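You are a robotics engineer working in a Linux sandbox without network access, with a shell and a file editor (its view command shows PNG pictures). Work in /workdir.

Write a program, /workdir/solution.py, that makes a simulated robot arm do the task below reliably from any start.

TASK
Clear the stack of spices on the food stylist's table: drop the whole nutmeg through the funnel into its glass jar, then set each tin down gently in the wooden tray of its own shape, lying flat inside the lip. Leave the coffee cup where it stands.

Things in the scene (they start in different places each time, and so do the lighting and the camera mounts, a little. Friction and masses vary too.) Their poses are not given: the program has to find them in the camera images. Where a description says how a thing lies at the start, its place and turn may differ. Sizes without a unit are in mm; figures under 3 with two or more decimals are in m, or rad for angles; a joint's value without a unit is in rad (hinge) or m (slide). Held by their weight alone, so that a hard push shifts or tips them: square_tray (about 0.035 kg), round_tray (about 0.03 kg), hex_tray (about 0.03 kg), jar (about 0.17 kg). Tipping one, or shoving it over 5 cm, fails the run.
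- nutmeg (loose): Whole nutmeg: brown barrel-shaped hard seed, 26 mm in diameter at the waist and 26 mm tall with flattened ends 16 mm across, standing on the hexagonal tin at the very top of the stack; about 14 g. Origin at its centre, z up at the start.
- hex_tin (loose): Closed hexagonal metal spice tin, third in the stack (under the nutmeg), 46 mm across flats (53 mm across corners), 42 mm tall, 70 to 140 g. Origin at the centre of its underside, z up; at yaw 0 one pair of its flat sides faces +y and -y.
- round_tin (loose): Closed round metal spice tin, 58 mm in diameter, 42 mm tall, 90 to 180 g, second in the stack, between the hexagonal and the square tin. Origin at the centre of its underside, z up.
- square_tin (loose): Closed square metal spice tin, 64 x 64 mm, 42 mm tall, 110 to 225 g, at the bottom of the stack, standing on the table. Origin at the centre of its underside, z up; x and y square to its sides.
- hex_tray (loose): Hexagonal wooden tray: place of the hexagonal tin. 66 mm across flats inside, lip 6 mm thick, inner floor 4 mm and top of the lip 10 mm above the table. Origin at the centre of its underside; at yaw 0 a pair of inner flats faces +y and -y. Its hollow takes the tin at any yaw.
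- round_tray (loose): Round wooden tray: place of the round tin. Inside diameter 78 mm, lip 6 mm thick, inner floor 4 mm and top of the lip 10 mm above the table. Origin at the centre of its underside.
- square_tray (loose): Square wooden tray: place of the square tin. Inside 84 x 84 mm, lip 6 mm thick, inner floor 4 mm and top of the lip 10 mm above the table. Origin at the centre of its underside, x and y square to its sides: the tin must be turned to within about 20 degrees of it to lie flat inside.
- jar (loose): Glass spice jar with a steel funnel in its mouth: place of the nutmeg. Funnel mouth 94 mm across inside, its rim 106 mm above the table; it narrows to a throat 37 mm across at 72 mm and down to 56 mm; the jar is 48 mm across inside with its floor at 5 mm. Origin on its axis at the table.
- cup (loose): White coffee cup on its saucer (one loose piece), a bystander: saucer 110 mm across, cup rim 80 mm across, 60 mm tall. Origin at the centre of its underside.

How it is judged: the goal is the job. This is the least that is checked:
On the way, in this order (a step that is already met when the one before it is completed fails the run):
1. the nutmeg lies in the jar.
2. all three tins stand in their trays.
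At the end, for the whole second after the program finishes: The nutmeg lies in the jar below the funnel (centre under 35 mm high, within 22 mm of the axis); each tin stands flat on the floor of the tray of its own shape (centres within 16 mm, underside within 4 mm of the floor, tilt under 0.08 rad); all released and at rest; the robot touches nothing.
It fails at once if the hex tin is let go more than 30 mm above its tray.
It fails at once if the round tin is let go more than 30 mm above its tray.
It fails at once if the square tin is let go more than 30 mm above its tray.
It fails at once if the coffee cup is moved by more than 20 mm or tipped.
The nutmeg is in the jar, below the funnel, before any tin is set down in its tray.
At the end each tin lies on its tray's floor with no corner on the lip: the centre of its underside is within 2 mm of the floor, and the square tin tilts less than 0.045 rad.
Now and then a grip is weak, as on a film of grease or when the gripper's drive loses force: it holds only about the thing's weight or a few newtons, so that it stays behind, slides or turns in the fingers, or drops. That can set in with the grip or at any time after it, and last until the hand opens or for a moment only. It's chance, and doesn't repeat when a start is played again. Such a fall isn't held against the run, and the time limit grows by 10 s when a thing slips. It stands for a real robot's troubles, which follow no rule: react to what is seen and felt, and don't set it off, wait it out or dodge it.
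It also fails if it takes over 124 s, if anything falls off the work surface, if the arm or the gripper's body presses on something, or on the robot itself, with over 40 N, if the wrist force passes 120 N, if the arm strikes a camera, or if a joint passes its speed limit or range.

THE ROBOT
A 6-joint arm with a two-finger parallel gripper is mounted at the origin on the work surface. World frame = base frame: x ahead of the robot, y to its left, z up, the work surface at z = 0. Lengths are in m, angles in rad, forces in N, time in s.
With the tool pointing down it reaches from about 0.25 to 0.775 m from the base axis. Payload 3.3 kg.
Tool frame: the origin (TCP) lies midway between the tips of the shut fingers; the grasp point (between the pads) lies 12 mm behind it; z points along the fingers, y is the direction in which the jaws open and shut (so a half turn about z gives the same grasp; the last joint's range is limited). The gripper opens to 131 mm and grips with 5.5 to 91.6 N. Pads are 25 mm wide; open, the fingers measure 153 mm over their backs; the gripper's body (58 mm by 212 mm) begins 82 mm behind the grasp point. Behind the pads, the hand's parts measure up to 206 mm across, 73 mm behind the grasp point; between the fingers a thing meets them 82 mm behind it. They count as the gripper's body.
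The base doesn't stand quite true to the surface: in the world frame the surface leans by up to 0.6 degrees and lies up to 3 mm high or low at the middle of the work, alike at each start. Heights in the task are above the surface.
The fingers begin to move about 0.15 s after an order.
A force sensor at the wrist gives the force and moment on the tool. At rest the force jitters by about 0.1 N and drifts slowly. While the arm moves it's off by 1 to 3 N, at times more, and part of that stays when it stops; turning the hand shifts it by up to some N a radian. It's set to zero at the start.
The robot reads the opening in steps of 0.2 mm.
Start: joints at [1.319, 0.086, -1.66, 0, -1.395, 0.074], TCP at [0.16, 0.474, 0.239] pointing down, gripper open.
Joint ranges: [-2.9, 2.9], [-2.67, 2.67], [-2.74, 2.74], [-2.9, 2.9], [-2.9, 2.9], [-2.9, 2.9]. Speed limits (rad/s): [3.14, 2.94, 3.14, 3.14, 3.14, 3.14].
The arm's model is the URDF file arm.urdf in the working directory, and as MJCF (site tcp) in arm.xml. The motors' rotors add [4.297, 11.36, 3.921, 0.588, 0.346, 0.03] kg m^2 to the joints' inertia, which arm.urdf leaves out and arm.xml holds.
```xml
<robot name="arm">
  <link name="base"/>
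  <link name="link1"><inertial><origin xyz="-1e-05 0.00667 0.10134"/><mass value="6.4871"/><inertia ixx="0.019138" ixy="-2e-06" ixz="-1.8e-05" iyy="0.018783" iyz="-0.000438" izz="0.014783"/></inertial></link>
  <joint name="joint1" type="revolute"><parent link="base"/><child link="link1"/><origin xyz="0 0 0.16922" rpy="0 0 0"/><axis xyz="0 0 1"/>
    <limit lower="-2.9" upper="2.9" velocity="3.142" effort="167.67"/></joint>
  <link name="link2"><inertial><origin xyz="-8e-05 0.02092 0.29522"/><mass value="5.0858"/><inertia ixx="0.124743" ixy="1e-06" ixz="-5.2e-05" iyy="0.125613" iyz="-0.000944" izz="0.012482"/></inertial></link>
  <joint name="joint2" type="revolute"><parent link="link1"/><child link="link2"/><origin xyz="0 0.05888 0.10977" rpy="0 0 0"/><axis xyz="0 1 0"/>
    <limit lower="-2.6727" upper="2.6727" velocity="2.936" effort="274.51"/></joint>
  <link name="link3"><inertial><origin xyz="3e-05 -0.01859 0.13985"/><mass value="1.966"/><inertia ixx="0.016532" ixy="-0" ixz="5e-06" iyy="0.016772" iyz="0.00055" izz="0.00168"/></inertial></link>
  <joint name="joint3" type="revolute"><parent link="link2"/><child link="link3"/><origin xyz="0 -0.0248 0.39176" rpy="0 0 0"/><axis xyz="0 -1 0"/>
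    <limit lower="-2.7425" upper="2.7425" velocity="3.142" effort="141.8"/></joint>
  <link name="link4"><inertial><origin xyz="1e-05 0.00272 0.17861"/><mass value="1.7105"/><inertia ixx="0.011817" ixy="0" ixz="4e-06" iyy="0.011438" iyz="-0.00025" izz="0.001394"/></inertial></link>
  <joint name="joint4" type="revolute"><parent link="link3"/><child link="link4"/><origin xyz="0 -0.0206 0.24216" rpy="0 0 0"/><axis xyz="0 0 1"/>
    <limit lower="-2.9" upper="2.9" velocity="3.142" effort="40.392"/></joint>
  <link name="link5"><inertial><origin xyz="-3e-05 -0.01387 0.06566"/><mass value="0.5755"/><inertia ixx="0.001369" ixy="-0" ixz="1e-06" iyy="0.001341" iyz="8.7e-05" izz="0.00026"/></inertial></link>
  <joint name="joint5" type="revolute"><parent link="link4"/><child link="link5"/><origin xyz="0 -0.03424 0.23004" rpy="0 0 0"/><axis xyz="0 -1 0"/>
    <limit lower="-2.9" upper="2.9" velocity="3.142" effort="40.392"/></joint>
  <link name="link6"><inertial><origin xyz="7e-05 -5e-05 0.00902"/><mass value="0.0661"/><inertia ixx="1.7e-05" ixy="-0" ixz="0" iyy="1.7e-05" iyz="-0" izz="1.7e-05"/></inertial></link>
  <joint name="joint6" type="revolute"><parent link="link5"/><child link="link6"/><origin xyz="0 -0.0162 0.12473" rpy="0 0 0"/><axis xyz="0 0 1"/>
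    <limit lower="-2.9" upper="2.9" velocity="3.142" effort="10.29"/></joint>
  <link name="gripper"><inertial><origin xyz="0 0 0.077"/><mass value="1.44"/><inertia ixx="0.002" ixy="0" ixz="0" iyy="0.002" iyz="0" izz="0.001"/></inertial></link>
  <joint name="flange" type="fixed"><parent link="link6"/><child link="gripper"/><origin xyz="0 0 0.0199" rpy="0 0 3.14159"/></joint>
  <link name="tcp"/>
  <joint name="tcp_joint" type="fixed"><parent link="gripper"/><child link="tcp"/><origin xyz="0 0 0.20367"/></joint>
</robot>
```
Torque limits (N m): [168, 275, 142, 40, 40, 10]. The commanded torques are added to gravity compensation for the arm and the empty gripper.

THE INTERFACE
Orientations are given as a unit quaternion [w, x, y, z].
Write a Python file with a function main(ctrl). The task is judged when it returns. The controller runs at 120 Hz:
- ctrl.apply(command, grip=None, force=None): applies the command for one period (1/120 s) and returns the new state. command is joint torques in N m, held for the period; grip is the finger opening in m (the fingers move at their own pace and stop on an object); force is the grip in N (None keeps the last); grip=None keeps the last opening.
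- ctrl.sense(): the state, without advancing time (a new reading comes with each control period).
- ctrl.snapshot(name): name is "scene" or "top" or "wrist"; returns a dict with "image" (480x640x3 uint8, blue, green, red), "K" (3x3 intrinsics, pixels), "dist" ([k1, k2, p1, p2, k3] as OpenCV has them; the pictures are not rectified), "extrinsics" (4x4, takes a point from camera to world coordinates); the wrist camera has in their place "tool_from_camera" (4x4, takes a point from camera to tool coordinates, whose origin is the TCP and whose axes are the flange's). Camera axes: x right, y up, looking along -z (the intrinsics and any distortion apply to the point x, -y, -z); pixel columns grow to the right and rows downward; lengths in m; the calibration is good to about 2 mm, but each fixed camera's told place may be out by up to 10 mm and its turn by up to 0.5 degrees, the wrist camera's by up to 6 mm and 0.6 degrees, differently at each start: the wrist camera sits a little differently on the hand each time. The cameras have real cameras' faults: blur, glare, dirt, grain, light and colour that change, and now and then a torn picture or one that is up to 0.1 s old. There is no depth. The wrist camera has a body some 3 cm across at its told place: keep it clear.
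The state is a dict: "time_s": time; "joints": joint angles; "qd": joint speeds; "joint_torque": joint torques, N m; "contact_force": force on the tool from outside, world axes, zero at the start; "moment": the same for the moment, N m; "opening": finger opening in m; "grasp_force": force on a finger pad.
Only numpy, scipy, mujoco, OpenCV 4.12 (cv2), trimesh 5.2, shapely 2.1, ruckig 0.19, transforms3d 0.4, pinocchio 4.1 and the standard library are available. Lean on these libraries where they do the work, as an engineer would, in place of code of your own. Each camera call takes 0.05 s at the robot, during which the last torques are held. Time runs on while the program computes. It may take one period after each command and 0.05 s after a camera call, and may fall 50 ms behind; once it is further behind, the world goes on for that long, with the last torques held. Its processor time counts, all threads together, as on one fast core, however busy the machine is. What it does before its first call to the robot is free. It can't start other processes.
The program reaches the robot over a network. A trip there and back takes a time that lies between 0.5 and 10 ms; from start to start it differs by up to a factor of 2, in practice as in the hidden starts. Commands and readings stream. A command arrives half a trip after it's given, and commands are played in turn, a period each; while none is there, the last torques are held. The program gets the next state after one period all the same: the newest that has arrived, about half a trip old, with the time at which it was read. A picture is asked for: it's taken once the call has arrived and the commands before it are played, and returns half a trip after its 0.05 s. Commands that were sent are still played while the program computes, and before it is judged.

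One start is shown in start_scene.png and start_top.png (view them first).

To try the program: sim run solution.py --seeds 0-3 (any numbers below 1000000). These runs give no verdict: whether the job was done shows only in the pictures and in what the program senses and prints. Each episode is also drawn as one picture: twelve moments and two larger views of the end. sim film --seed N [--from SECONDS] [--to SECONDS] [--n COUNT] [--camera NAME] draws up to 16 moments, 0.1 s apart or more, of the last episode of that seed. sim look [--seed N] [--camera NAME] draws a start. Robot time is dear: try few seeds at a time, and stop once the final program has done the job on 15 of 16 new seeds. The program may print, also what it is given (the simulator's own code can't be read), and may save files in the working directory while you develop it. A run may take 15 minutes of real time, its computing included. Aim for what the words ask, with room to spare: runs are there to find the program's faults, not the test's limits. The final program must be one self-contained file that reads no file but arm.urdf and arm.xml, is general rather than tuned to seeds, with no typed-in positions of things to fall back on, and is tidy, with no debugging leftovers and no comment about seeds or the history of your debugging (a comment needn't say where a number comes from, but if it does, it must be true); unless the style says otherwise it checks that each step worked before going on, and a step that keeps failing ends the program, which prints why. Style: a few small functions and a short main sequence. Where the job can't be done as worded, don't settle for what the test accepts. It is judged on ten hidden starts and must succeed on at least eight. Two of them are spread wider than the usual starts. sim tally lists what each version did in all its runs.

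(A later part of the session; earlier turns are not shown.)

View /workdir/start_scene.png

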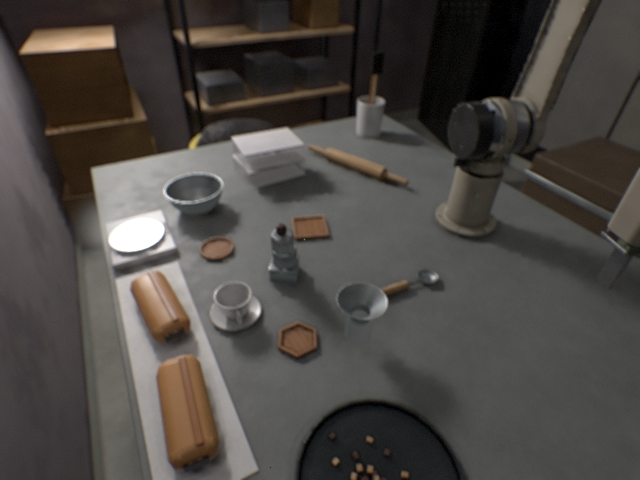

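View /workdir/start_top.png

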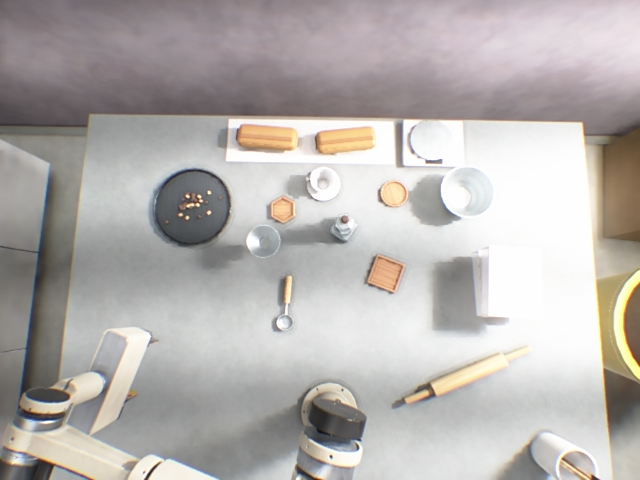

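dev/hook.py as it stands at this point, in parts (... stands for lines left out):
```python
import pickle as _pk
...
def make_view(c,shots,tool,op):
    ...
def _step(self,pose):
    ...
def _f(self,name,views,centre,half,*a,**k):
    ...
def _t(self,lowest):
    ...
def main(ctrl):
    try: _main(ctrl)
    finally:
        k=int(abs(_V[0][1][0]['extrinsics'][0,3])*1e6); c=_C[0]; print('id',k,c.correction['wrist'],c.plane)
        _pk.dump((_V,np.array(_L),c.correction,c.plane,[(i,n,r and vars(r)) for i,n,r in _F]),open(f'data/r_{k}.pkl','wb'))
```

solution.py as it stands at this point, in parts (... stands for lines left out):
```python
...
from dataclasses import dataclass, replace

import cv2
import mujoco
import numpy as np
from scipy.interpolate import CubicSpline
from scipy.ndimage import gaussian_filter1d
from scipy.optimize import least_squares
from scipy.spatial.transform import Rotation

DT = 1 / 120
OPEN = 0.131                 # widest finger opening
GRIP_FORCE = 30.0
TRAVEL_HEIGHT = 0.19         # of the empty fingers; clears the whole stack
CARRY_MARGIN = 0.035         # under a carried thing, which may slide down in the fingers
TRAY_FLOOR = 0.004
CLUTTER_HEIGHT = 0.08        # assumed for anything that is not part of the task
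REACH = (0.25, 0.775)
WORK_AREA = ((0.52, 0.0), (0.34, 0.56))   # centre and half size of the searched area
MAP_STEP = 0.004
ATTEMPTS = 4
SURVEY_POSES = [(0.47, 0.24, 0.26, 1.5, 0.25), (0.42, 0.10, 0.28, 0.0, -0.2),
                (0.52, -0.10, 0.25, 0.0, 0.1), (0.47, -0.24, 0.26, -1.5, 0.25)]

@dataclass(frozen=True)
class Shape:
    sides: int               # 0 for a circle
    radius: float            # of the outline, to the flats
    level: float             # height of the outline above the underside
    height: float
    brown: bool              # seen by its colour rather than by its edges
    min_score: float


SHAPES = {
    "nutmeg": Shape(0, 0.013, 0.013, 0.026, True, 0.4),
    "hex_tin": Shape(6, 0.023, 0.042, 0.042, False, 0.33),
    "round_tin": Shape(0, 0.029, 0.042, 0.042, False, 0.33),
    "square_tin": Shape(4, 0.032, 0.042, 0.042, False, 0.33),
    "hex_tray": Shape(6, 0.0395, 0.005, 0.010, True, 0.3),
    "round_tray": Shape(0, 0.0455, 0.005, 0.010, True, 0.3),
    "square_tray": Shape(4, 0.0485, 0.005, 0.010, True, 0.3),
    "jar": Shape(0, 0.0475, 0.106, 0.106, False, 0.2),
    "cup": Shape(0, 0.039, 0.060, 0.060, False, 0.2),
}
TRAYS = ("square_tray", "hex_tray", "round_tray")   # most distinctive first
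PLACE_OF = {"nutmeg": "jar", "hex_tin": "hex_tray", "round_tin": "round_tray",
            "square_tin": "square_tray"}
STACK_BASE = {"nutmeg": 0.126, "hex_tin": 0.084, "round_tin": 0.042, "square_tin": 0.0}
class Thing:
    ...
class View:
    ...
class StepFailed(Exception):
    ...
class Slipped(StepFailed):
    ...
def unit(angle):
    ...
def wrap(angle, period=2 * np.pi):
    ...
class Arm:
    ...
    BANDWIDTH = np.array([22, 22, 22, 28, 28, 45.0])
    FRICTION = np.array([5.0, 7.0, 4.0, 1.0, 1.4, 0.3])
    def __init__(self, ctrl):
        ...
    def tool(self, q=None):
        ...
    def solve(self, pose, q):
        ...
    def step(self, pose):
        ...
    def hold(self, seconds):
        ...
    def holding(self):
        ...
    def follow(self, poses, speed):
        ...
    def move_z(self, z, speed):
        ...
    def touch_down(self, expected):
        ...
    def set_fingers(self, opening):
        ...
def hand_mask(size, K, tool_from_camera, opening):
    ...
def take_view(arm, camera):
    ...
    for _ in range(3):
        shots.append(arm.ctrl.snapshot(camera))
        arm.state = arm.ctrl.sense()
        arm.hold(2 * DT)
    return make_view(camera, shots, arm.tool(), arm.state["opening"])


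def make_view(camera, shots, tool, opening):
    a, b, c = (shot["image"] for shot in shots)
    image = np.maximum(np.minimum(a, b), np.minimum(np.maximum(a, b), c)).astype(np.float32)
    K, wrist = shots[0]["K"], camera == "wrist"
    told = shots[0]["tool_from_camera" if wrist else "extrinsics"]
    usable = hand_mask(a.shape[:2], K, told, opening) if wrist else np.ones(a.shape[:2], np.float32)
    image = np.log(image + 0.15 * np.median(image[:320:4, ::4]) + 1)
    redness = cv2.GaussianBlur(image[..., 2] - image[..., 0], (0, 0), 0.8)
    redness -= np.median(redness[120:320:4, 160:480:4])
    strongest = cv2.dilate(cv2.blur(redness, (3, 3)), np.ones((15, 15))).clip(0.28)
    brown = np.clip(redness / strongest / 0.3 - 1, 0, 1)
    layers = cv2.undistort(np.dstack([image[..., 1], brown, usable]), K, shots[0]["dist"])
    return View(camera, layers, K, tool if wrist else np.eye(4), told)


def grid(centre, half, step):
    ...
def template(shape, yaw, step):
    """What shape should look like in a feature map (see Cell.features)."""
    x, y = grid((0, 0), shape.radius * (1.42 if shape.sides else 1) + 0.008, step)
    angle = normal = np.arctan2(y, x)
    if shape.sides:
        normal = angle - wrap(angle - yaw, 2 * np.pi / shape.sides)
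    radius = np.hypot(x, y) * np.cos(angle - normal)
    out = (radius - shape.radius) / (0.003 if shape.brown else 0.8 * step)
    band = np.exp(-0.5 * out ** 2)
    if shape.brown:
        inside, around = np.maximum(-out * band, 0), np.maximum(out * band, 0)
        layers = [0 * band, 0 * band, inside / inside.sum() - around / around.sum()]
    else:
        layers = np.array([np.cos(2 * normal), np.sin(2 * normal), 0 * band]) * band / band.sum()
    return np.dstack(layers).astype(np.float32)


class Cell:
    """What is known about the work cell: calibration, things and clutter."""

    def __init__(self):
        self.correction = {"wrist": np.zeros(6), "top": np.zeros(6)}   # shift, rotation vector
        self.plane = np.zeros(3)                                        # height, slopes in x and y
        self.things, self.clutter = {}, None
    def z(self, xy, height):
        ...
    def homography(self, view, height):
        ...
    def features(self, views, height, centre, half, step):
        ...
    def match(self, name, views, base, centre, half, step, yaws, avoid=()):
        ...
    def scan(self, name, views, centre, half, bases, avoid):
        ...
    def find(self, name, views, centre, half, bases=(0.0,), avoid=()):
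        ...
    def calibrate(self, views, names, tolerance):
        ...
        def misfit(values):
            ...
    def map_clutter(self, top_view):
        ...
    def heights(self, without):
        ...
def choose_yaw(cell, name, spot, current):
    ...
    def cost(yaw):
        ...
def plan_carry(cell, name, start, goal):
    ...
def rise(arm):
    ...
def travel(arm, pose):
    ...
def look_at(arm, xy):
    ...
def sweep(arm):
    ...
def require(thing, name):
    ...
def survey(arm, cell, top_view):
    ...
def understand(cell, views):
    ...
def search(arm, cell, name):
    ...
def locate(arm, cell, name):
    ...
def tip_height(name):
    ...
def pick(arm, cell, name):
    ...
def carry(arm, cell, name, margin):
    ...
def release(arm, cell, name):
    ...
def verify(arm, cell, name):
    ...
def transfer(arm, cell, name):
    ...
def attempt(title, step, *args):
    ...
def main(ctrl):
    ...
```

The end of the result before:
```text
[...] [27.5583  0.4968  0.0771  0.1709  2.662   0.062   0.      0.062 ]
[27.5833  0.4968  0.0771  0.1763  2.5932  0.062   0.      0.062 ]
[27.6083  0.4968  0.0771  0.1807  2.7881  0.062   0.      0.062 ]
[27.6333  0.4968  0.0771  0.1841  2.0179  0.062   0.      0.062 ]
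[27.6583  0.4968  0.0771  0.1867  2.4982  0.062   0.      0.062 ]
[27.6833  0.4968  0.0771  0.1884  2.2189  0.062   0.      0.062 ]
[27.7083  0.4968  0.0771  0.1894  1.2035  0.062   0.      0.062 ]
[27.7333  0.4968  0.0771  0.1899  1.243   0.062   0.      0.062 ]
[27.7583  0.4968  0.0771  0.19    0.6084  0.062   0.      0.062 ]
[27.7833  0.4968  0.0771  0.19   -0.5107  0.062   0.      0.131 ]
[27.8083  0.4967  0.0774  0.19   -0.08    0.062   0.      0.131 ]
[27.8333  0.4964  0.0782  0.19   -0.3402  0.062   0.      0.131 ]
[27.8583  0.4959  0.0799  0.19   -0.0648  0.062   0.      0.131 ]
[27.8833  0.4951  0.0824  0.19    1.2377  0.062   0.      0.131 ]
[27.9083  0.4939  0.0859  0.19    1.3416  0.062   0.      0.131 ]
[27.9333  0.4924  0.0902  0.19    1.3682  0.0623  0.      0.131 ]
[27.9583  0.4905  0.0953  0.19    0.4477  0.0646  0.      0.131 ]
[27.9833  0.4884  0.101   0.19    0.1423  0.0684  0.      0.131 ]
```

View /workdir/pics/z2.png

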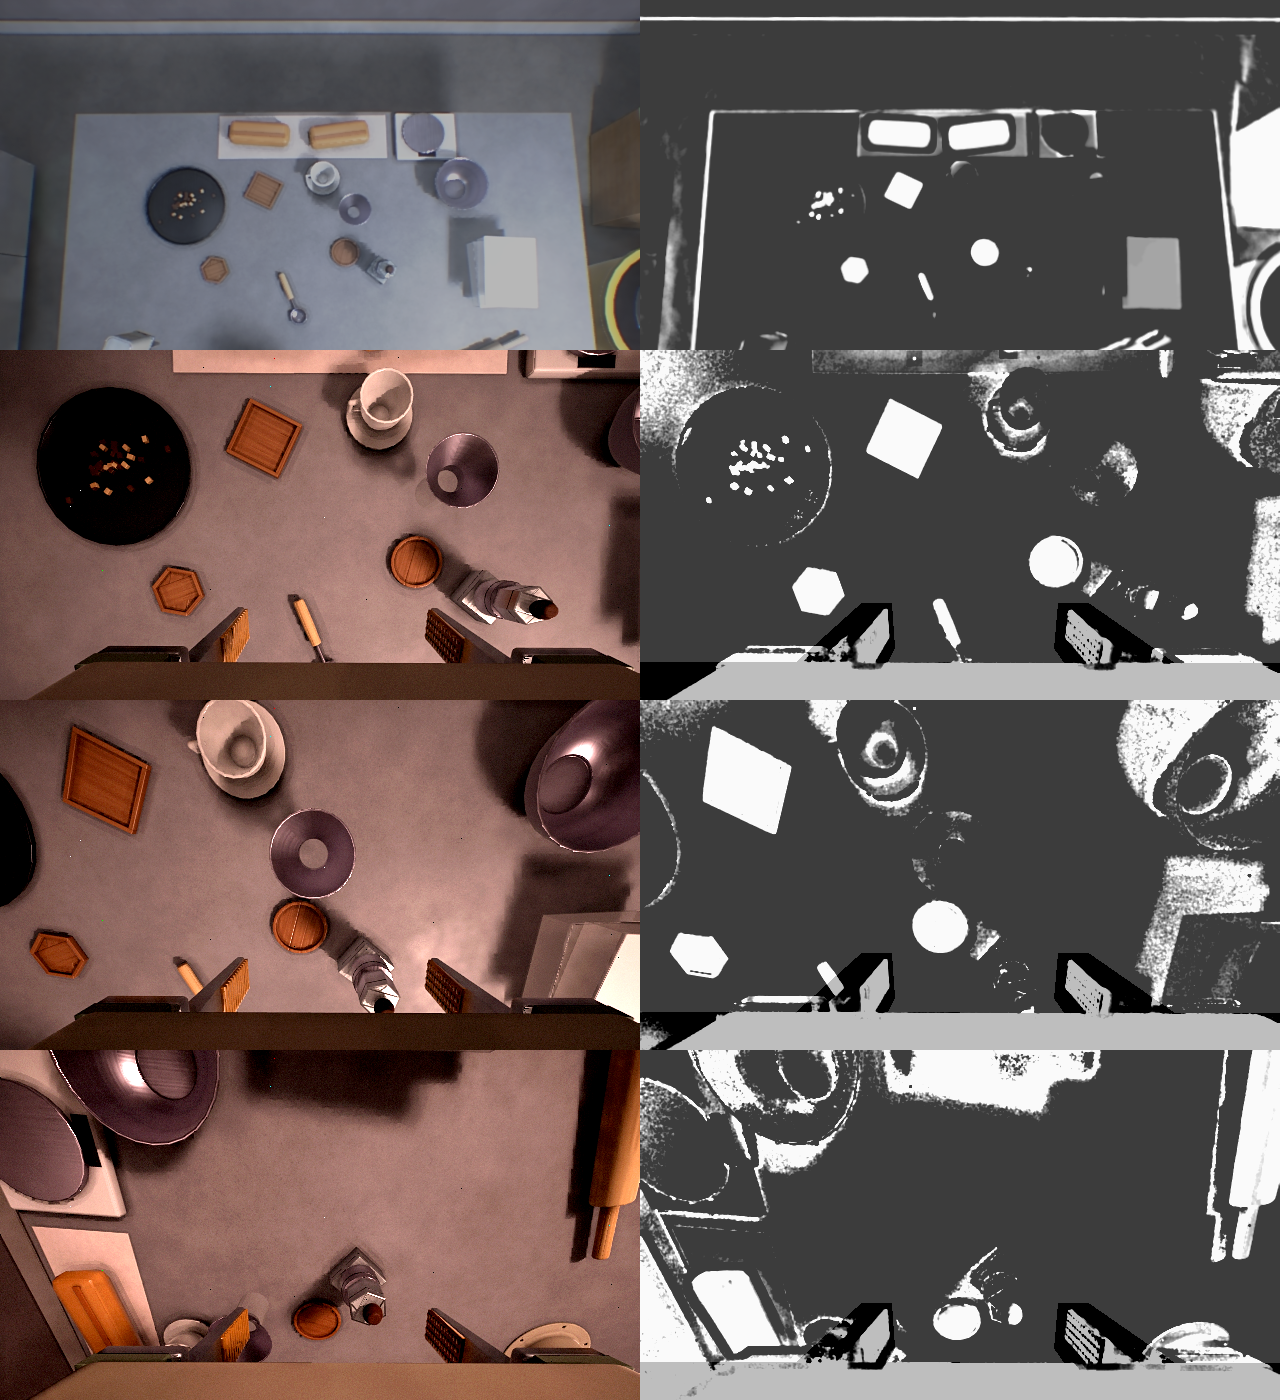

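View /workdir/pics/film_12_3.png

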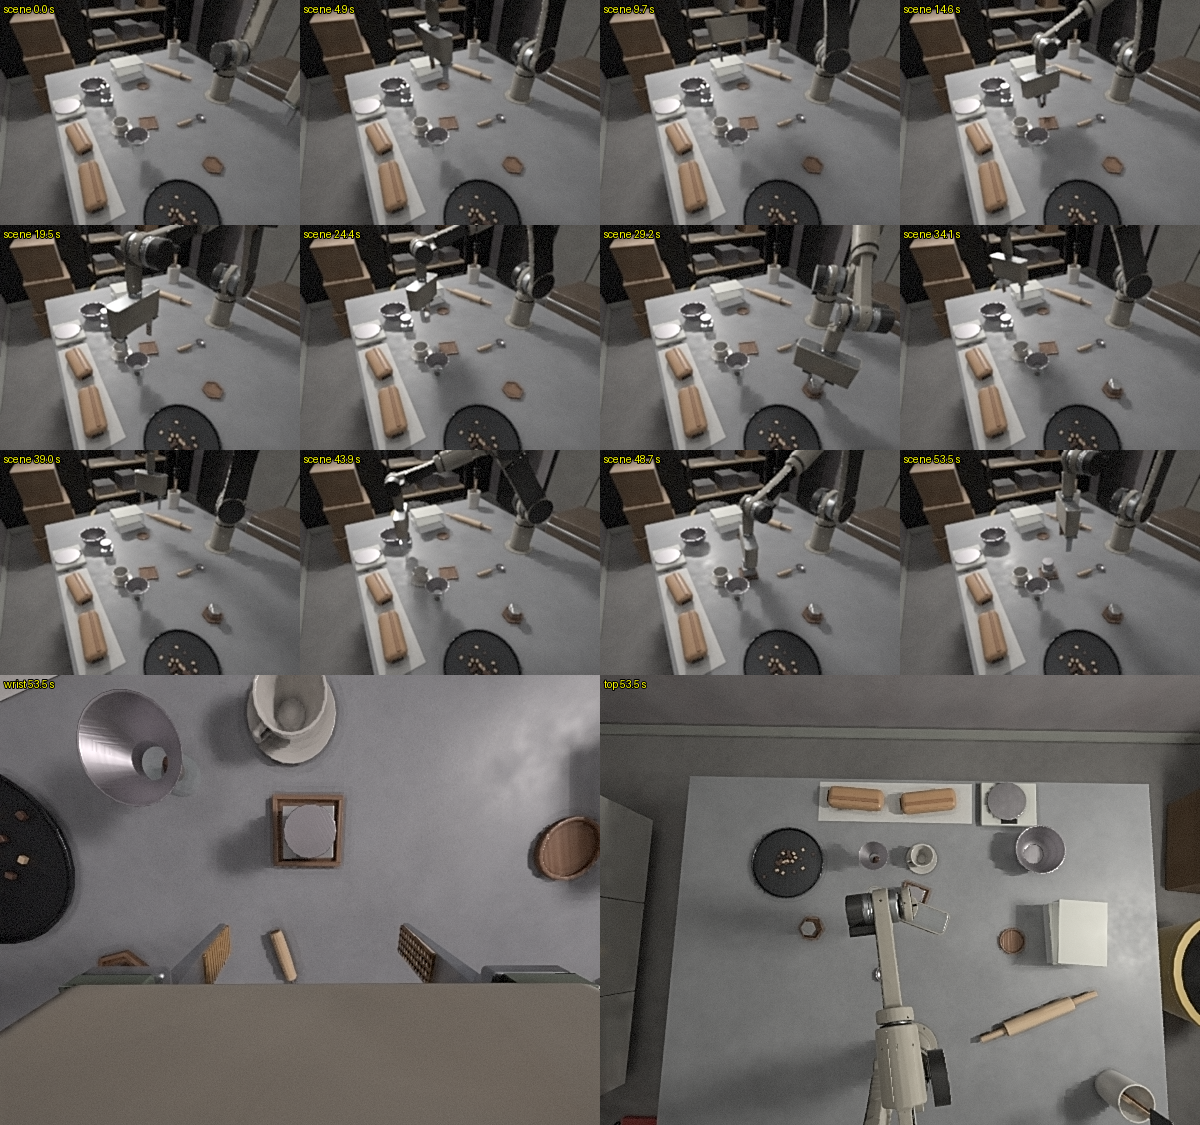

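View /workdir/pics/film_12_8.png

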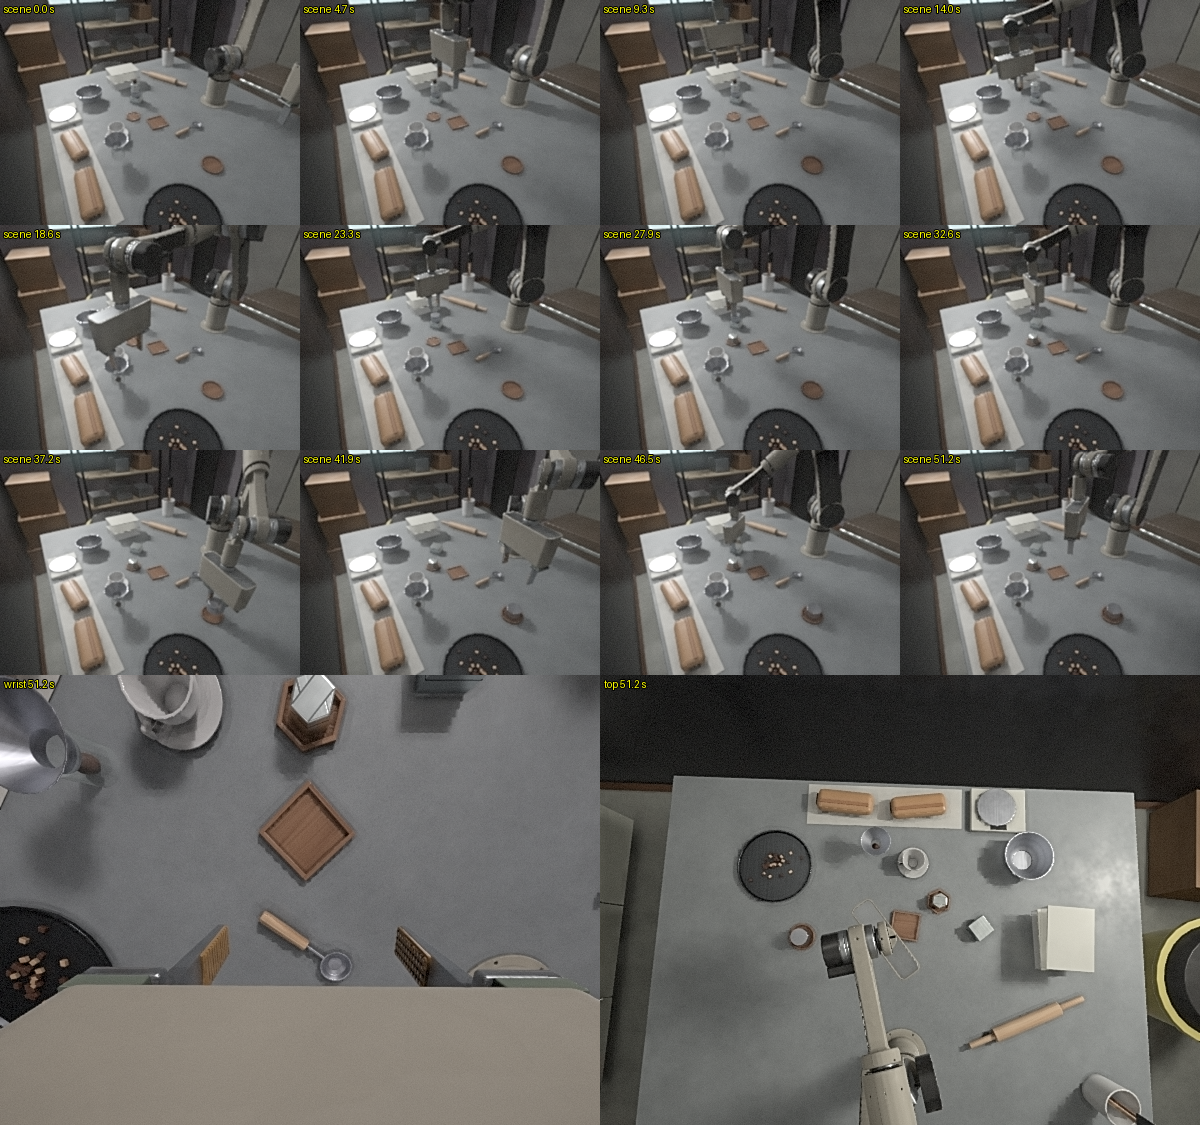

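```bash
cd /workdir; cat > dev/col2.py <<'E'
import sys,pickle; sys.path.insert(0,'.')
import numpy as np, cv2, solution as S
rows=[]
for f,idx in (('355252',(0,2,4)),('370864',(0,4,6)),('358300',(1,2,6)),('338973',(2,4,5))):
  V=pickle.load(open(f'data/r_{f}.pkl','rb'))[0]; row=[]
  for i in idx:
    im=np.median([s['image'] for s in V[i][1]],0).astype('f4'); im=cv2.GaussianBlur(im,(0,0),0.8)
    sub=im[(120 if i==0 else 0):300:4,100:540:4].reshape(-1,3); B,G,R=sub.T
    print(f,i,[(int(np.median(G[m])),int(np.median(R[m])),int(np.median(B[m]))) for lo,hi in zip(*(lambda e:(e[:-1],e[1:]))(np.percentile(G,[0,1,3,6,12,25,50,90,99]))) if (m:=(G>=lo)&(G<=hi)).any()])
    out=[]
    for ch in (0,1):
        med=np.median(G); l=np.log(im+0.15*med+1); r=l[...,2]-l[...,ch]; r-=np.median(r[120:320,160:480])
        d=(im[...,2]-np.median(R/np.maximum(sub[:,ch],1))*im[...,ch])/(im[...,2]+0.6*med)
        lut=np.array([[0,0,0],[90,90,90],[255,0,0],[0,200,0],[0,255,255],[0,130,255],[0,0,255],[255,0,255],[255,255,255]],'u1')
        out.append(lut[(d*25).clip(0,8).astype(int)][:340,60:580])
    row.append(out)
  rows.append([np.hstack([r[k] for r in row]) for k in (0,1)])
cv2.imwrite('pics/z.png',np.vstack([r[0] for r in rows]));cv2.imwrite('pics/z2.png',np.vstack([r[1] for r in rows]))
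E
python3 dev/col2.py
```

View /workdir/pics/z.png

View /workdir/pics/z2.png

```text
355252 0 [(53, 51, 61), (60, 56, 69), (72, 69, 81), (117, 116, 127), (144, 140, 163), (159, 154, 177), (188, 182, 209), (245, 244, 250)]
355252 2 [(0, 0, 0), (0, 0, 0), (0, 0, 0), (3, 12, 0), (21, 34, 15), (35, 50, 33), (45, 60, 42), (58, 81, 52)]
355252 4 [(0, 2, 0), (0, 5, 0), (0, 7, 0), (2, 10, 1), (11, 21, 9), (26, 38, 24), (32, 44, 29), (35, 48, 32)]
370864 0 [(34, 36, 37), (43, 44, 46), (54, 56, 57), (86, 94, 87), (110, 119, 113), (125, 128, 130), (158, 163, 163), (223, 231, 223)]
370864 4 [(0, 6, 0), (1, 6, 1), (4, 9, 3), (8, 13, 7), (17, 25, 15), (37, 49, 36), (49, 60, 49), (55, 67, 55)]
370864 6 [(0, 5, 0), (7, 17, 4), (17, 25, 16), (21, 30, 21), (29, 47, 20), (43, 57, 41), (51, 62, 51), (74, 92, 70)]
358300 1 [(15, 16, 14), (26, 30, 24), (31, 35, 28), (42, 48, 37), (58, 68, 51), (73, 86, 65), (84, 98, 73), (119, 132, 107)]
358300 2 [(21, 25, 19), (29, 33, 26), (33, 37, 30), (43, 51, 36), (65, 76, 56), (83, 98, 71), (101, 116, 88), (129, 149, 110)]
358300 6 [(17, 31, 9), (31, 41, 24), (41, 50, 34), (48, 57, 41), (57, 72, 45), (71, 84, 60), (77, 91, 66), (110, 129, 91)]
338973 2 [(1, 0, 1), (4, 3, 6), (7, 6, 8), (15, 22, 15), (40, 43, 38), (58, 59, 59), (71, 71, 72), (96, 100, 94)]
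338973 4 [(7, 7, 8), (10, 10, 10), (12, 12, 13), (17, 17, 18), (25, 26, 23), (47, 51, 47), (59, 59, 60), (63, 63, 65)]
338973 5 [(13, 16, 10), (21, 23, 18), (27, 27, 27), (34, 35, 33), (47, 47, 48), (53, 53, 54), (58, 58, 59), (63, 63, 64)]
```

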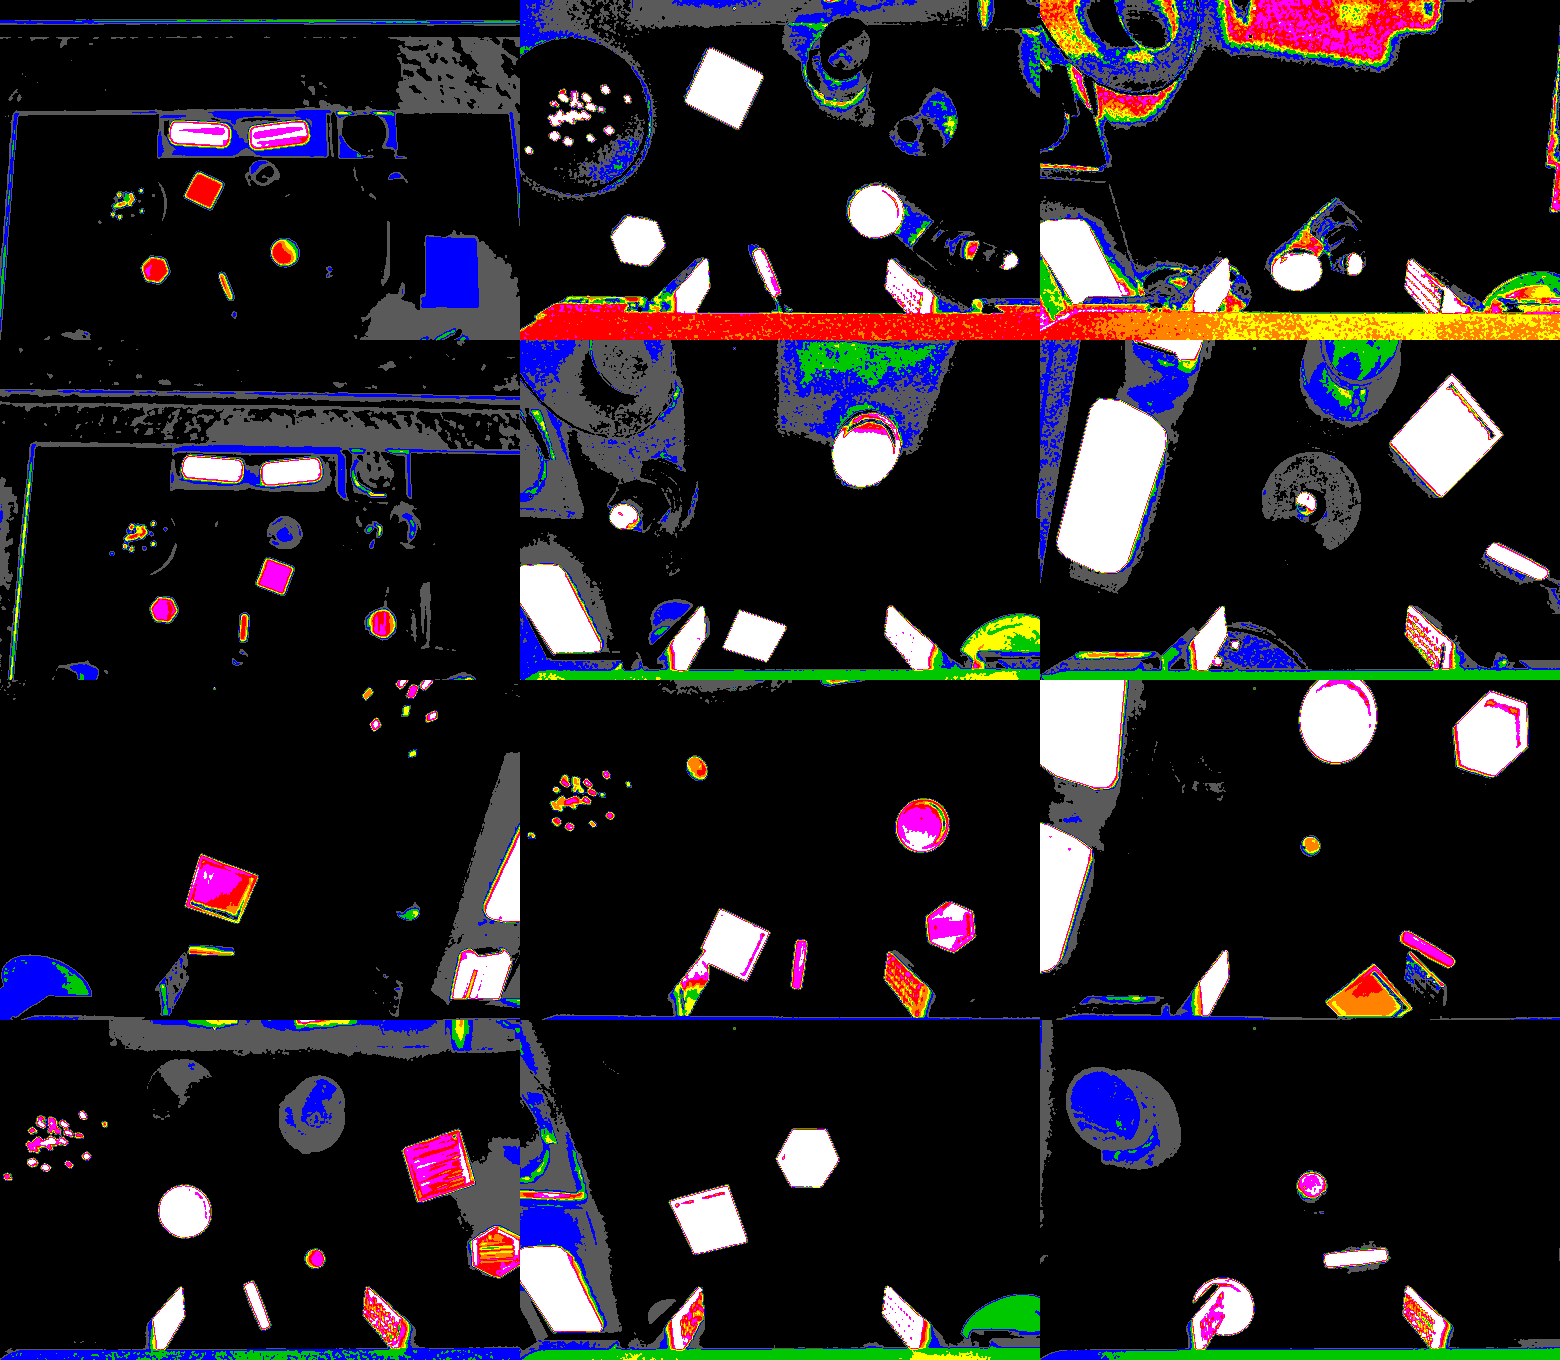

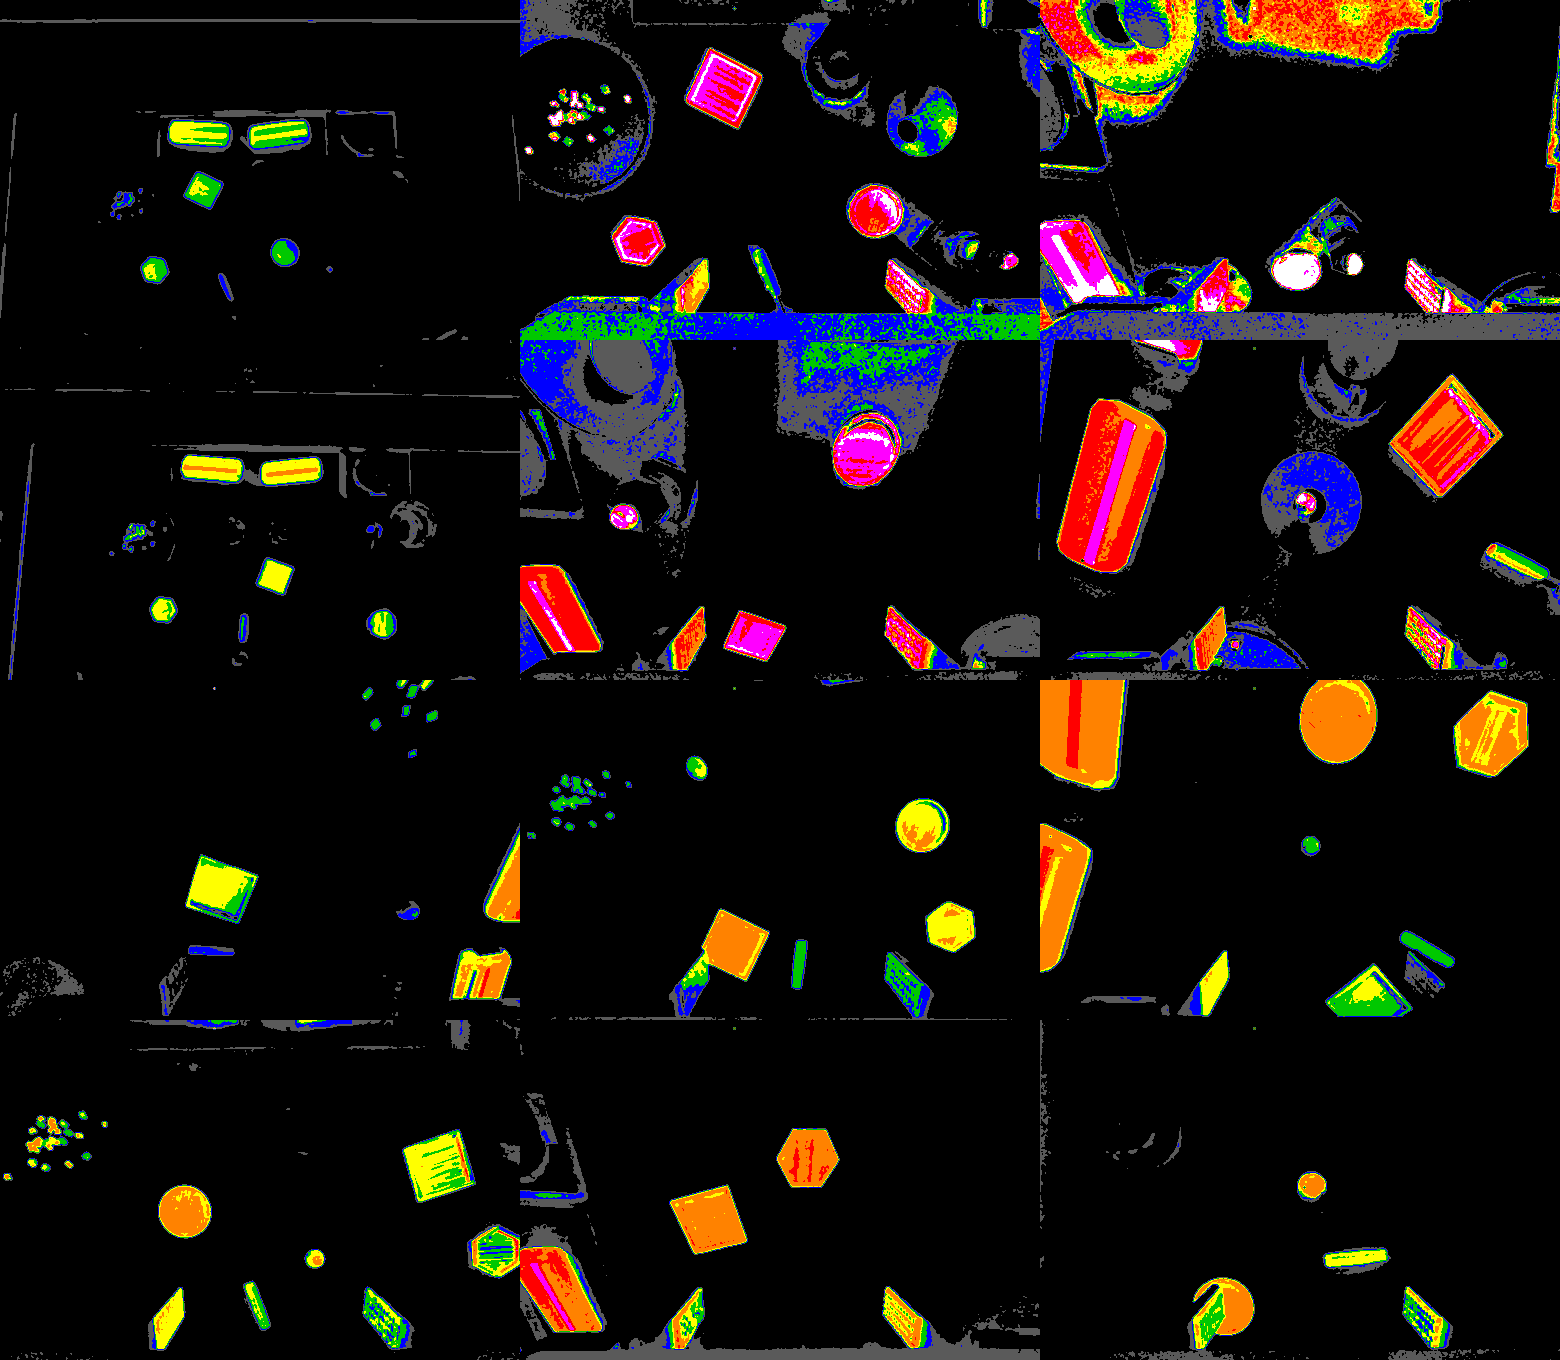

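```bash
cd /workdir; python3 - <<'E'
s=open('solution.py').read()
def rep(a,b):
    global s
    assert s.count(a)==1,a
    s=s.replace(a,b)
a=s.index('def make_view'); b=s.index('def grid')
s=s[:a]+'''def brownness(image, table):
    """0 to 1: how far a pixel's red exceeds that of the greys in the sample of table pixels."""
    blue, green, red = table[table[:, 0] > 0].T
    ranks = np.percentile(green, [0, 3, 7, 14, 25, 40, 60, 80, 95])
    bands = [(green >= low) & (green <= high) for low, high in zip(ranks, ranks[1:])]
    slope, offset = siegelslopes([np.median(red[band]) for band in bands],
                                 [np.median(blue[band]) for band in bands])
    grey = np.maximum(np.float32(slope) * image[..., 0] + np.float32(offset), 0)
    dark = 0.2 * np.median(red) + 1
    redness = cv2.GaussianBlur(np.log((image[..., 2] + dark) / (grey + dark)), (0, 0), 0.8)
    strongest = cv2.dilate(cv2.blur(redness, (3, 3)), np.ones((15, 15))).clip(0.28)
    return np.clip(redness / strongest / 0.3 - 1, 0, 1)


def make_view(camera, shots, tool, opening):
    a, b, c = (shot["image"] for shot in shots)
    image = np.maximum(np.minimum(a, b), np.minimum(np.maximum(a, b), c)).astype(np.float32)
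    K, wrist = shots[0]["K"], camera == "wrist"
    told = shots[0]["tool_from_camera" if wrist else "extrinsics"]
    usable = hand_mask(a.shape[:2], K, told, opening) if wrist else np.ones(a.shape[:2], np.float32)
    table = cv2.blur(image, (3, 3))[40 if wrist else 170:300:3, 100:540:3].reshape(-1, 3)
    light = image.mean(axis=2)
    light = np.log(light + 0.15 * np.median(table) + 1)
    layers = cv2.undistort(np.dstack([light, brownness(image, table), usable]), K, shots[0]["dist"])
    return View(camera, layers, K, tool if wrist else np.eye(4), told)


'''+s[b:]
rep("from scipy.spatial.transform import Rotation\n","from scipy.spatial.transform import Rotation\nfrom scipy.stats import siegelslopes\n")
a=s.index('    out = (radius - shape.radius)'); b=s.index('class Cell')
s=s[:a]+'''    out = radius - shape.radius
    edge = np.exp(-0.5 * (out / (0.8 * step)) ** 2)
    side = -out * np.exp(-0.5 * (out / 0.003) ** 2)
    inside, around = side.clip(0) / side.clip(0).sum(), side.clip(max=0) / side.clip(max=0).sum()
    edge *= (1 - shape.colour) / edge.sum()
    colour = shape.colour * (inside - around) if shape.colour else -0.6 * (out < 0) / np.sum(out < 0)
    return np.dstack([edge * np.cos(2 * normal), edge * np.sin(2 * normal), colour]).astype(np.float32)


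'''+s[b:]
rep("    brown: bool              # seen by its colour rather than by its edges","    colour: float            # share of brownness, against edges, in its score; 0: it is not brown")
rep("0.026, True","0.026, 0.5"); s=s.replace(", True, 0.",", 1.0, 0.").replace(", False, 0.",", 0.0, 0.")
open('solution.py','w').write(s)
E
cat > dev/off3.py <<'E'
import sys,pickle,time,glob; sys.path.insert(0,'.')
import numpy as np, cv2, solution as S
from multiprocessing import Pool
np.set_printoptions(precision=3,suppress=True,linewidth=170)
def job(f):
    cv2.setNumThreads(1)
    V,L,corr,plane,F=pickle.load(open(f,'rb')); o=[]
    vs=[S.make_view(*v[:4]) for v in V]
    c=S.Cell()
    try: S.understand(c,vs[:5])
    except S.StepFailed as e: o.append(f'FAIL {e}')
    s=f+' '
    for n,b,w in (('nutmeg',.126,vs[:5]),('hex_tin',.084,vs[:5]),('jar',0,vs[:5]),('cup',0,vs[:5]),('square_tray',0,vs[:1]),('hex_tray',0,vs[:1]),('round_tray',0,vs[:1])):
        t=c.scan(n,w,*S.WORK_AREA,[b],[]); u=c.scan(n,w,*S.WORK_AREA,[b],[t.xy]); s+=f'{n} {t.score:.2f}/{u.score:.2f}'+('' if n in c.things and np.linalg.norm(c.things[n].xy-t.xy)<.02 else '!!')+'  '
    o.append(s+str(c.plane*1e3))
    for i,n,r in F:
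        if i>4 and r and V[i][2][2,3]<0.2:
            xy=r['xy']
            if n=='jar': o.append(f"    jar {c.find(n,[vs[i]],xy,0.02).score:.2f} brown {c.features([vs[i]],0.018,xy,0.018,0.001)[...,2].mean():.2f}")
            elif 'tray' not in n:
                sc=lambda m,b: c.match(m,[vs[i]],b,(t:=c.scan(m,[vs[i]],xy,0.03,[b],[])).xy,0.006,0.001,t.yaw+np.linspace(-.12,.12,13)).score
                s=f"    {n} b{r['base']} {sc(n,r['base']):.2f} | "
                if n!='nutmeg': s+=' '.join(f'{m[:3]}@{b} {sc(m,b):.2f}' for m in S.STACK_BASE for b in ({0.004,S.STACK_BASE[m]}) if (m,b)!=(n,r['base']))
                o.append(s)
    return '\n'.join(o)
with Pool(4) as p: print('\n'.join(p.map(job,[f'data/r_{k}.pkl' for k in sys.argv[1:]] or sorted(glob.glob('data/r_*')))))
E
OMP_NUM_THREADS=1 python3 dev/off3.py
```

```text
data/r_338973.pkl nutmeg 0.51/0.19  hex_tin 0.21/0.21!!  jar 0.63/0.24  cup 0.57/0.40  square_tray 0.74/0.33  hex_tray 0.74/0.53  round_tray 0.84/0.44  [ 2.059 -2.207 -1.756]
    nutmeg b0.126 0.72 | 
    jar 0.72 brown 0.28
    hex_tin b0.084 0.65 | nut@0.004 0.14 nut@0.126 0.12 hex@0.004 0.32 rou@0.004 0.43 rou@0.042 0.45 squ@0.004 0.44 squ@0.0 0.46
    hex_tin b0.004 0.80 | nut@0.004 0.22 nut@0.126 0.24 hex@0.084 0.51 rou@0.004 0.45 rou@0.042 0.36 squ@0.004 0.22 squ@0.0 0.20
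    round_tin b0.042 0.50 | nut@0.004 0.08 nut@0.126 0.13 hex@0.004 0.18 hex@0.084 0.38 rou@0.004 0.30 squ@0.004 0.51 squ@0.0 0.49
    round_tin b0.004 0.77 | nut@0.004 0.16 nut@0.126 0.20 hex@0.004 0.27 hex@0.084 0.49 rou@0.042 0.62 squ@0.004 0.21 squ@0.0 0.22
    square_tin b0.0 0.70 | nut@0.004 0.10 nut@0.126 0.15 hex@0.004 0.22 hex@0.084 0.35 rou@0.004 0.22 rou@0.042 0.35 squ@0.004 0.64
    square_tin b0.004 0.89 | nut@0.004 0.12 nut@0.126 0.26 hex@0.004 0.24 hex@0.084 0.39 rou@0.004 0.21 rou@0.042 0.44 squ@0.0 0.89
data/r_343292.pkl nutmeg 0.57/0.21  hex_tin 0.35/0.23  jar 0.50/0.20  cup 0.47/0.23  square_tray 0.76/0.35  hex_tray 0.78/0.52  round_tray 0.83/0.46  [ 1.764 -0.451 -3.541]
    nutmeg b0.126 0.70 | 
    jar 0.75 brown 0.28
    hex_tin b0.084 0.55 | nut@0.004 0.19 nut@0.126 0.18 hex@0.004 0.27 rou@0.004 0.49 rou@0.042 0.43 squ@0.004 0.45 squ@0.0 0.46
    hex_tin b0.004 0.78 | nut@0.004 0.21 nut@0.126 0.20 hex@0.084 0.49 rou@0.004 0.43 rou@0.042 0.30 squ@0.004 0.14 squ@0.0 0.14
    round_tin b0.042 0.48 | nut@0.004 0.12 nut@0.126 0.11 hex@0.004 0.25 hex@0.084 0.43 rou@0.004 0.39 squ@0.004 0.48 squ@0.0 0.51
    round_tin b0.004 0.75 | nut@0.004 0.18 nut@0.126 0.23 hex@0.004 0.32 hex@0.084 0.54 rou@0.042 0.64 squ@0.004 0.28 squ@0.0 0.28
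    square_tin b0.0 0.67 | nut@0.004 0.13 nut@0.126 0.14 hex@0.004 0.25 hex@0.084 0.38 rou@0.004 0.17 rou@0.042 0.35 squ@0.004 0.59
    square_tin b0.004 0.76 | nut@0.004 0.25 nut@0.126 0.27 hex@0.004 0.24 hex@0.084 0.35 rou@0.004 0.27 rou@0.042 0.43 squ@0.0 0.80
data/r_345181.pkl nutmeg 0.63/0.17  hex_tin 0.24/0.23  jar 0.71/0.25  cup 0.68/0.40  square_tray 0.74/0.33  hex_tray 0.82/0.58  round_tray 0.79/0.45  [0.876 0.334 1.742]
    nutmeg b0.126 0.67 | 
    jar 0.74 brown 0.30
    hex_tin b0.084 0.55 | nut@0.004 0.15 nut@0.126 0.14 hex@0.004 0.30 rou@0.004 0.49 rou@0.042 0.42 squ@0.004 0.43 squ@0.0 0.47
    hex_tin b0.004 0.76 | nut@0.004 0.24 nut@0.126 0.23 hex@0.084 0.47 rou@0.004 0.36 rou@0.042 0.31 squ@0.004 0.17 squ@0.0 0.15
    round_tin b0.042 0.41 | nut@0.004 0.10 nut@0.126 0.13 hex@0.004 0.23 hex@0.084 0.44 rou@0.004 0.34 squ@0.004 0.48 squ@0.0 0.54
    round_tin b0.004 0.66 | nut@0.004 0.20 nut@0.126 0.19 hex@0.004 0.30 hex@0.084 0.45 rou@0.042 0.54 squ@0.004 0.20 squ@0.0 0.20
    square_tin b0.0 0.67 | nut@0.004 0.15 nut@0.126 0.11 hex@0.004 0.28 hex@0.084 0.49 rou@0.004 0.23 rou@0.042 0.36 squ@0.004 0.57
    square_tin b0.004 0.81 | nut@0.004 0.16 nut@0.126 0.27 hex@0.004 0.21 hex@0.084 0.38 rou@0.004 0.22 rou@0.042 0.40 squ@0.0 0.86
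FAIL cannot find the nutmeg
data/r_355252.pkl nutmeg 0.41/0.16!!  hex_tin 0.36/0.24!!  jar 0.66/0.28!!  cup 0.59/0.36!!  square_tray 0.76/0.34  hex_tray 0.77/0.63  round_tray 0.75/0.45  [ 1.268 -4.333 -0.498]
data/r_358300.pkl nutmeg 0.55/0.16  hex_tin 0.33/0.26  jar 0.65/0.32  cup 0.66/0.37  square_tray 0.75/0.33  hex_tray 0.79/0.51  round_tray 0.83/0.50  [ 1.784 -4.725 -3.563]
    nutmeg b0.126 0.55 | 
    jar 0.67 brown 0.09
    hex_tin b0.084 0.60 | nut@0.004 0.13 nut@0.126 0.13 hex@0.004 0.27 rou@0.004 0.41 rou@0.042 0.51 squ@0.004 0.44 squ@0.0 0.46
    hex_tin b0.004 0.74 | nut@0.004 0.22 nut@0.126 0.18 hex@0.084 0.52 rou@0.004 0.46 rou@0.042 0.39 squ@0.004 0.26 squ@0.0 0.25
    round_tin b0.042 0.57 | nut@0.004 0.08 nut@0.126 0.10 hex@0.004 0.22 hex@0.084 0.42 rou@0.004 0.32 squ@0.004 0.48 squ@0.0 0.50
    round_tin b0.004 0.68 | nut@0.004 0.19 nut@0.126 0.21 hex@0.004 0.27 hex@0.084 0.49 rou@0.042 0.55 squ@0.004 0.25 squ@0.0 0.26
    square_tin b0.0 0.70 | nut@0.004 0.13 nut@0.126 0.12 hex@0.004 0.23 hex@0.084 0.35 rou@0.004 0.23 rou@0.042 0.36 squ@0.004 0.62
    square_tin b0.004 0.83 | nut@0.004 0.14 nut@0.126 0.26 hex@0.004 0.24 hex@0.084 0.35 rou@0.004 0.24 rou@0.042 0.42 squ@0.0 0.85
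data/r_370864.pkl nutmeg 0.53/0.18  hex_tin 0.35/0.24  jar 0.66/0.24  cup 0.51/0.36  square_tray 0.76/0.33  hex_tray 0.77/0.56  round_tray 0.68/0.46  [ 1.695 -3.973 -1.337]
    nutmeg b0.126 0.65 | 
    jar 0.73 brown 0.21
    hex_tin b0.084 0.60 | nut@0.004 0.13 nut@0.126 0.19 hex@0.004 0.32 rou@0.004 0.49 rou@0.042 0.52 squ@0.004 0.49 squ@0.0 0.49
    hex_tin b0.004 0.79 | nut@0.004 0.26 nut@0.126 0.21 hex@0.084 0.50 rou@0.004 0.34 rou@0.042 0.30 squ@0.004 0.14 squ@0.0 0.15
    round_tin b0.042 0.53 | nut@0.004 0.08 nut@0.126 0.11 hex@0.004 0.24 hex@0.084 0.47 rou@0.004 0.36 squ@0.004 0.46 squ@0.0 0.49
    round_tin b0.004 -0.16 | nut@0.004 0.23 nut@0.126 0.30 hex@0.004 0.03 hex@0.084 0.11 rou@0.042 0.01 squ@0.004 0.01 squ@0.0 -0.03
    square_tin b0.0 0.44 | nut@0.004 0.10 nut@0.126 0.11 hex@0.004 0.22 hex@0.084 0.45 rou@0.004 0.37 rou@0.042 0.46 squ@0.004 0.43
    square_tin b0.004 0.74 | nut@0.004 0.08 nut@0.126 0.26 hex@0.004 0.26 hex@0.084 0.50 rou@0.004 0.36 rou@0.042 0.64 squ@0.0 0.73
data/r_377227.pkl nutmeg 0.48/0.17  hex_tin 0.33/0.23  jar 0.57/0.31  cup 0.69/0.42  square_tray 0.83/0.33  hex_tray 0.79/0.51  round_tray 0.76/0.45  [ 1.302 -1.953 -3.489]
    nutmeg b0.126 0.72 | 
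    jar 0.71 brown 0.34
    hex_tin b0.084 0.58 | nut@0.004 0.13 nut@0.126 0.13 hex@0.004 0.30 rou@0.004 0.43 rou@0.042 0.44 squ@0.004 0.43 squ@0.0 0.46
    hex_tin b0.004 0.79 | nut@0.004 0.22 nut@0.126 0.24 hex@0.084 0.49 rou@0.004 0.37 rou@0.042 0.29 squ@0.004 0.11 squ@0.0 0.12
    round_tin b0.042 0.45 | nut@0.004 0.12 nut@0.126 0.12 hex@0.004 0.21 hex@0.084 0.42 rou@0.004 0.31 squ@0.004 0.39 squ@0.0 0.42
    round_tin b0.004 0.81 | nut@0.004 0.16 nut@0.126 0.21 hex@0.004 0.30 hex@0.084 0.50 rou@0.042 0.62 squ@0.004 0.22 squ@0.0 0.22
    square_tin b0.0 0.61 | nut@0.004 0.15 nut@0.126 0.14 hex@0.004 0.29 hex@0.084 0.31 rou@0.004 0.29 rou@0.042 0.31 squ@0.004 0.53
    square_tin b0.004 -0.02 | nut@0.004 0.26 nut@0.126 0.33 hex@0.004 -0.29 hex@0.084 -0.15 rou@0.004 -0.31 rou@0.042 -0.31 squ@0.0 -0.08
data/r_380688.pkl nutmeg 0.51/0.15  hex_tin 0.32/0.25  jar 0.65/0.37  cup 0.67/0.32  square_tray 0.79/0.31  hex_tray 0.80/0.51  round_tray 0.80/0.44  [1.956 0.464 3.537]
    nutmeg b0.126 0.67 | 
    jar 0.68 brown 0.27
    hex_tin b0.084 0.60 | nut@0.004 0.11 nut@0.126 0.16 hex@0.004 0.30 rou@0.004 0.39 rou@0.042 0.46 squ@0.004 0.43 squ@0.0 0.47
    hex_tin b0.004 0.77 | nut@0.004 0.19 nut@0.126 0.21 hex@0.084 0.47 rou@0.004 0.42 rou@0.042 0.34 squ@0.004 0.17 squ@0.0 0.19
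    round_tin b0.042 0.53 | nut@0.004 0.09 nut@0.126 0.15 hex@0.004 0.23 hex@0.084 0.44 rou@0.004 0.32 squ@0.004 0.48 squ@0.0 0.52
    round_tin b0.004 0.71 | nut@0.004 0.18 nut@0.126 0.17 hex@0.004 0.27 hex@0.084 0.43 rou@0.042 0.49 squ@0.004 0.15 squ@0.0 0.17
    square_tin b0.0 0.69 | nut@0.004 0.15 nut@0.126 0.13 hex@0.004 0.26 hex@0.084 0.30 rou@0.004 0.29 rou@0.042 0.30 squ@0.004 0.62
    square_tin b0.004 0.84 | nut@0.004 0.18 nut@0.126 0.27 hex@0.004 0.18 hex@0.084 0.38 rou@0.004 0.24 rou@0.042 0.44 squ@0.0 0.88
```

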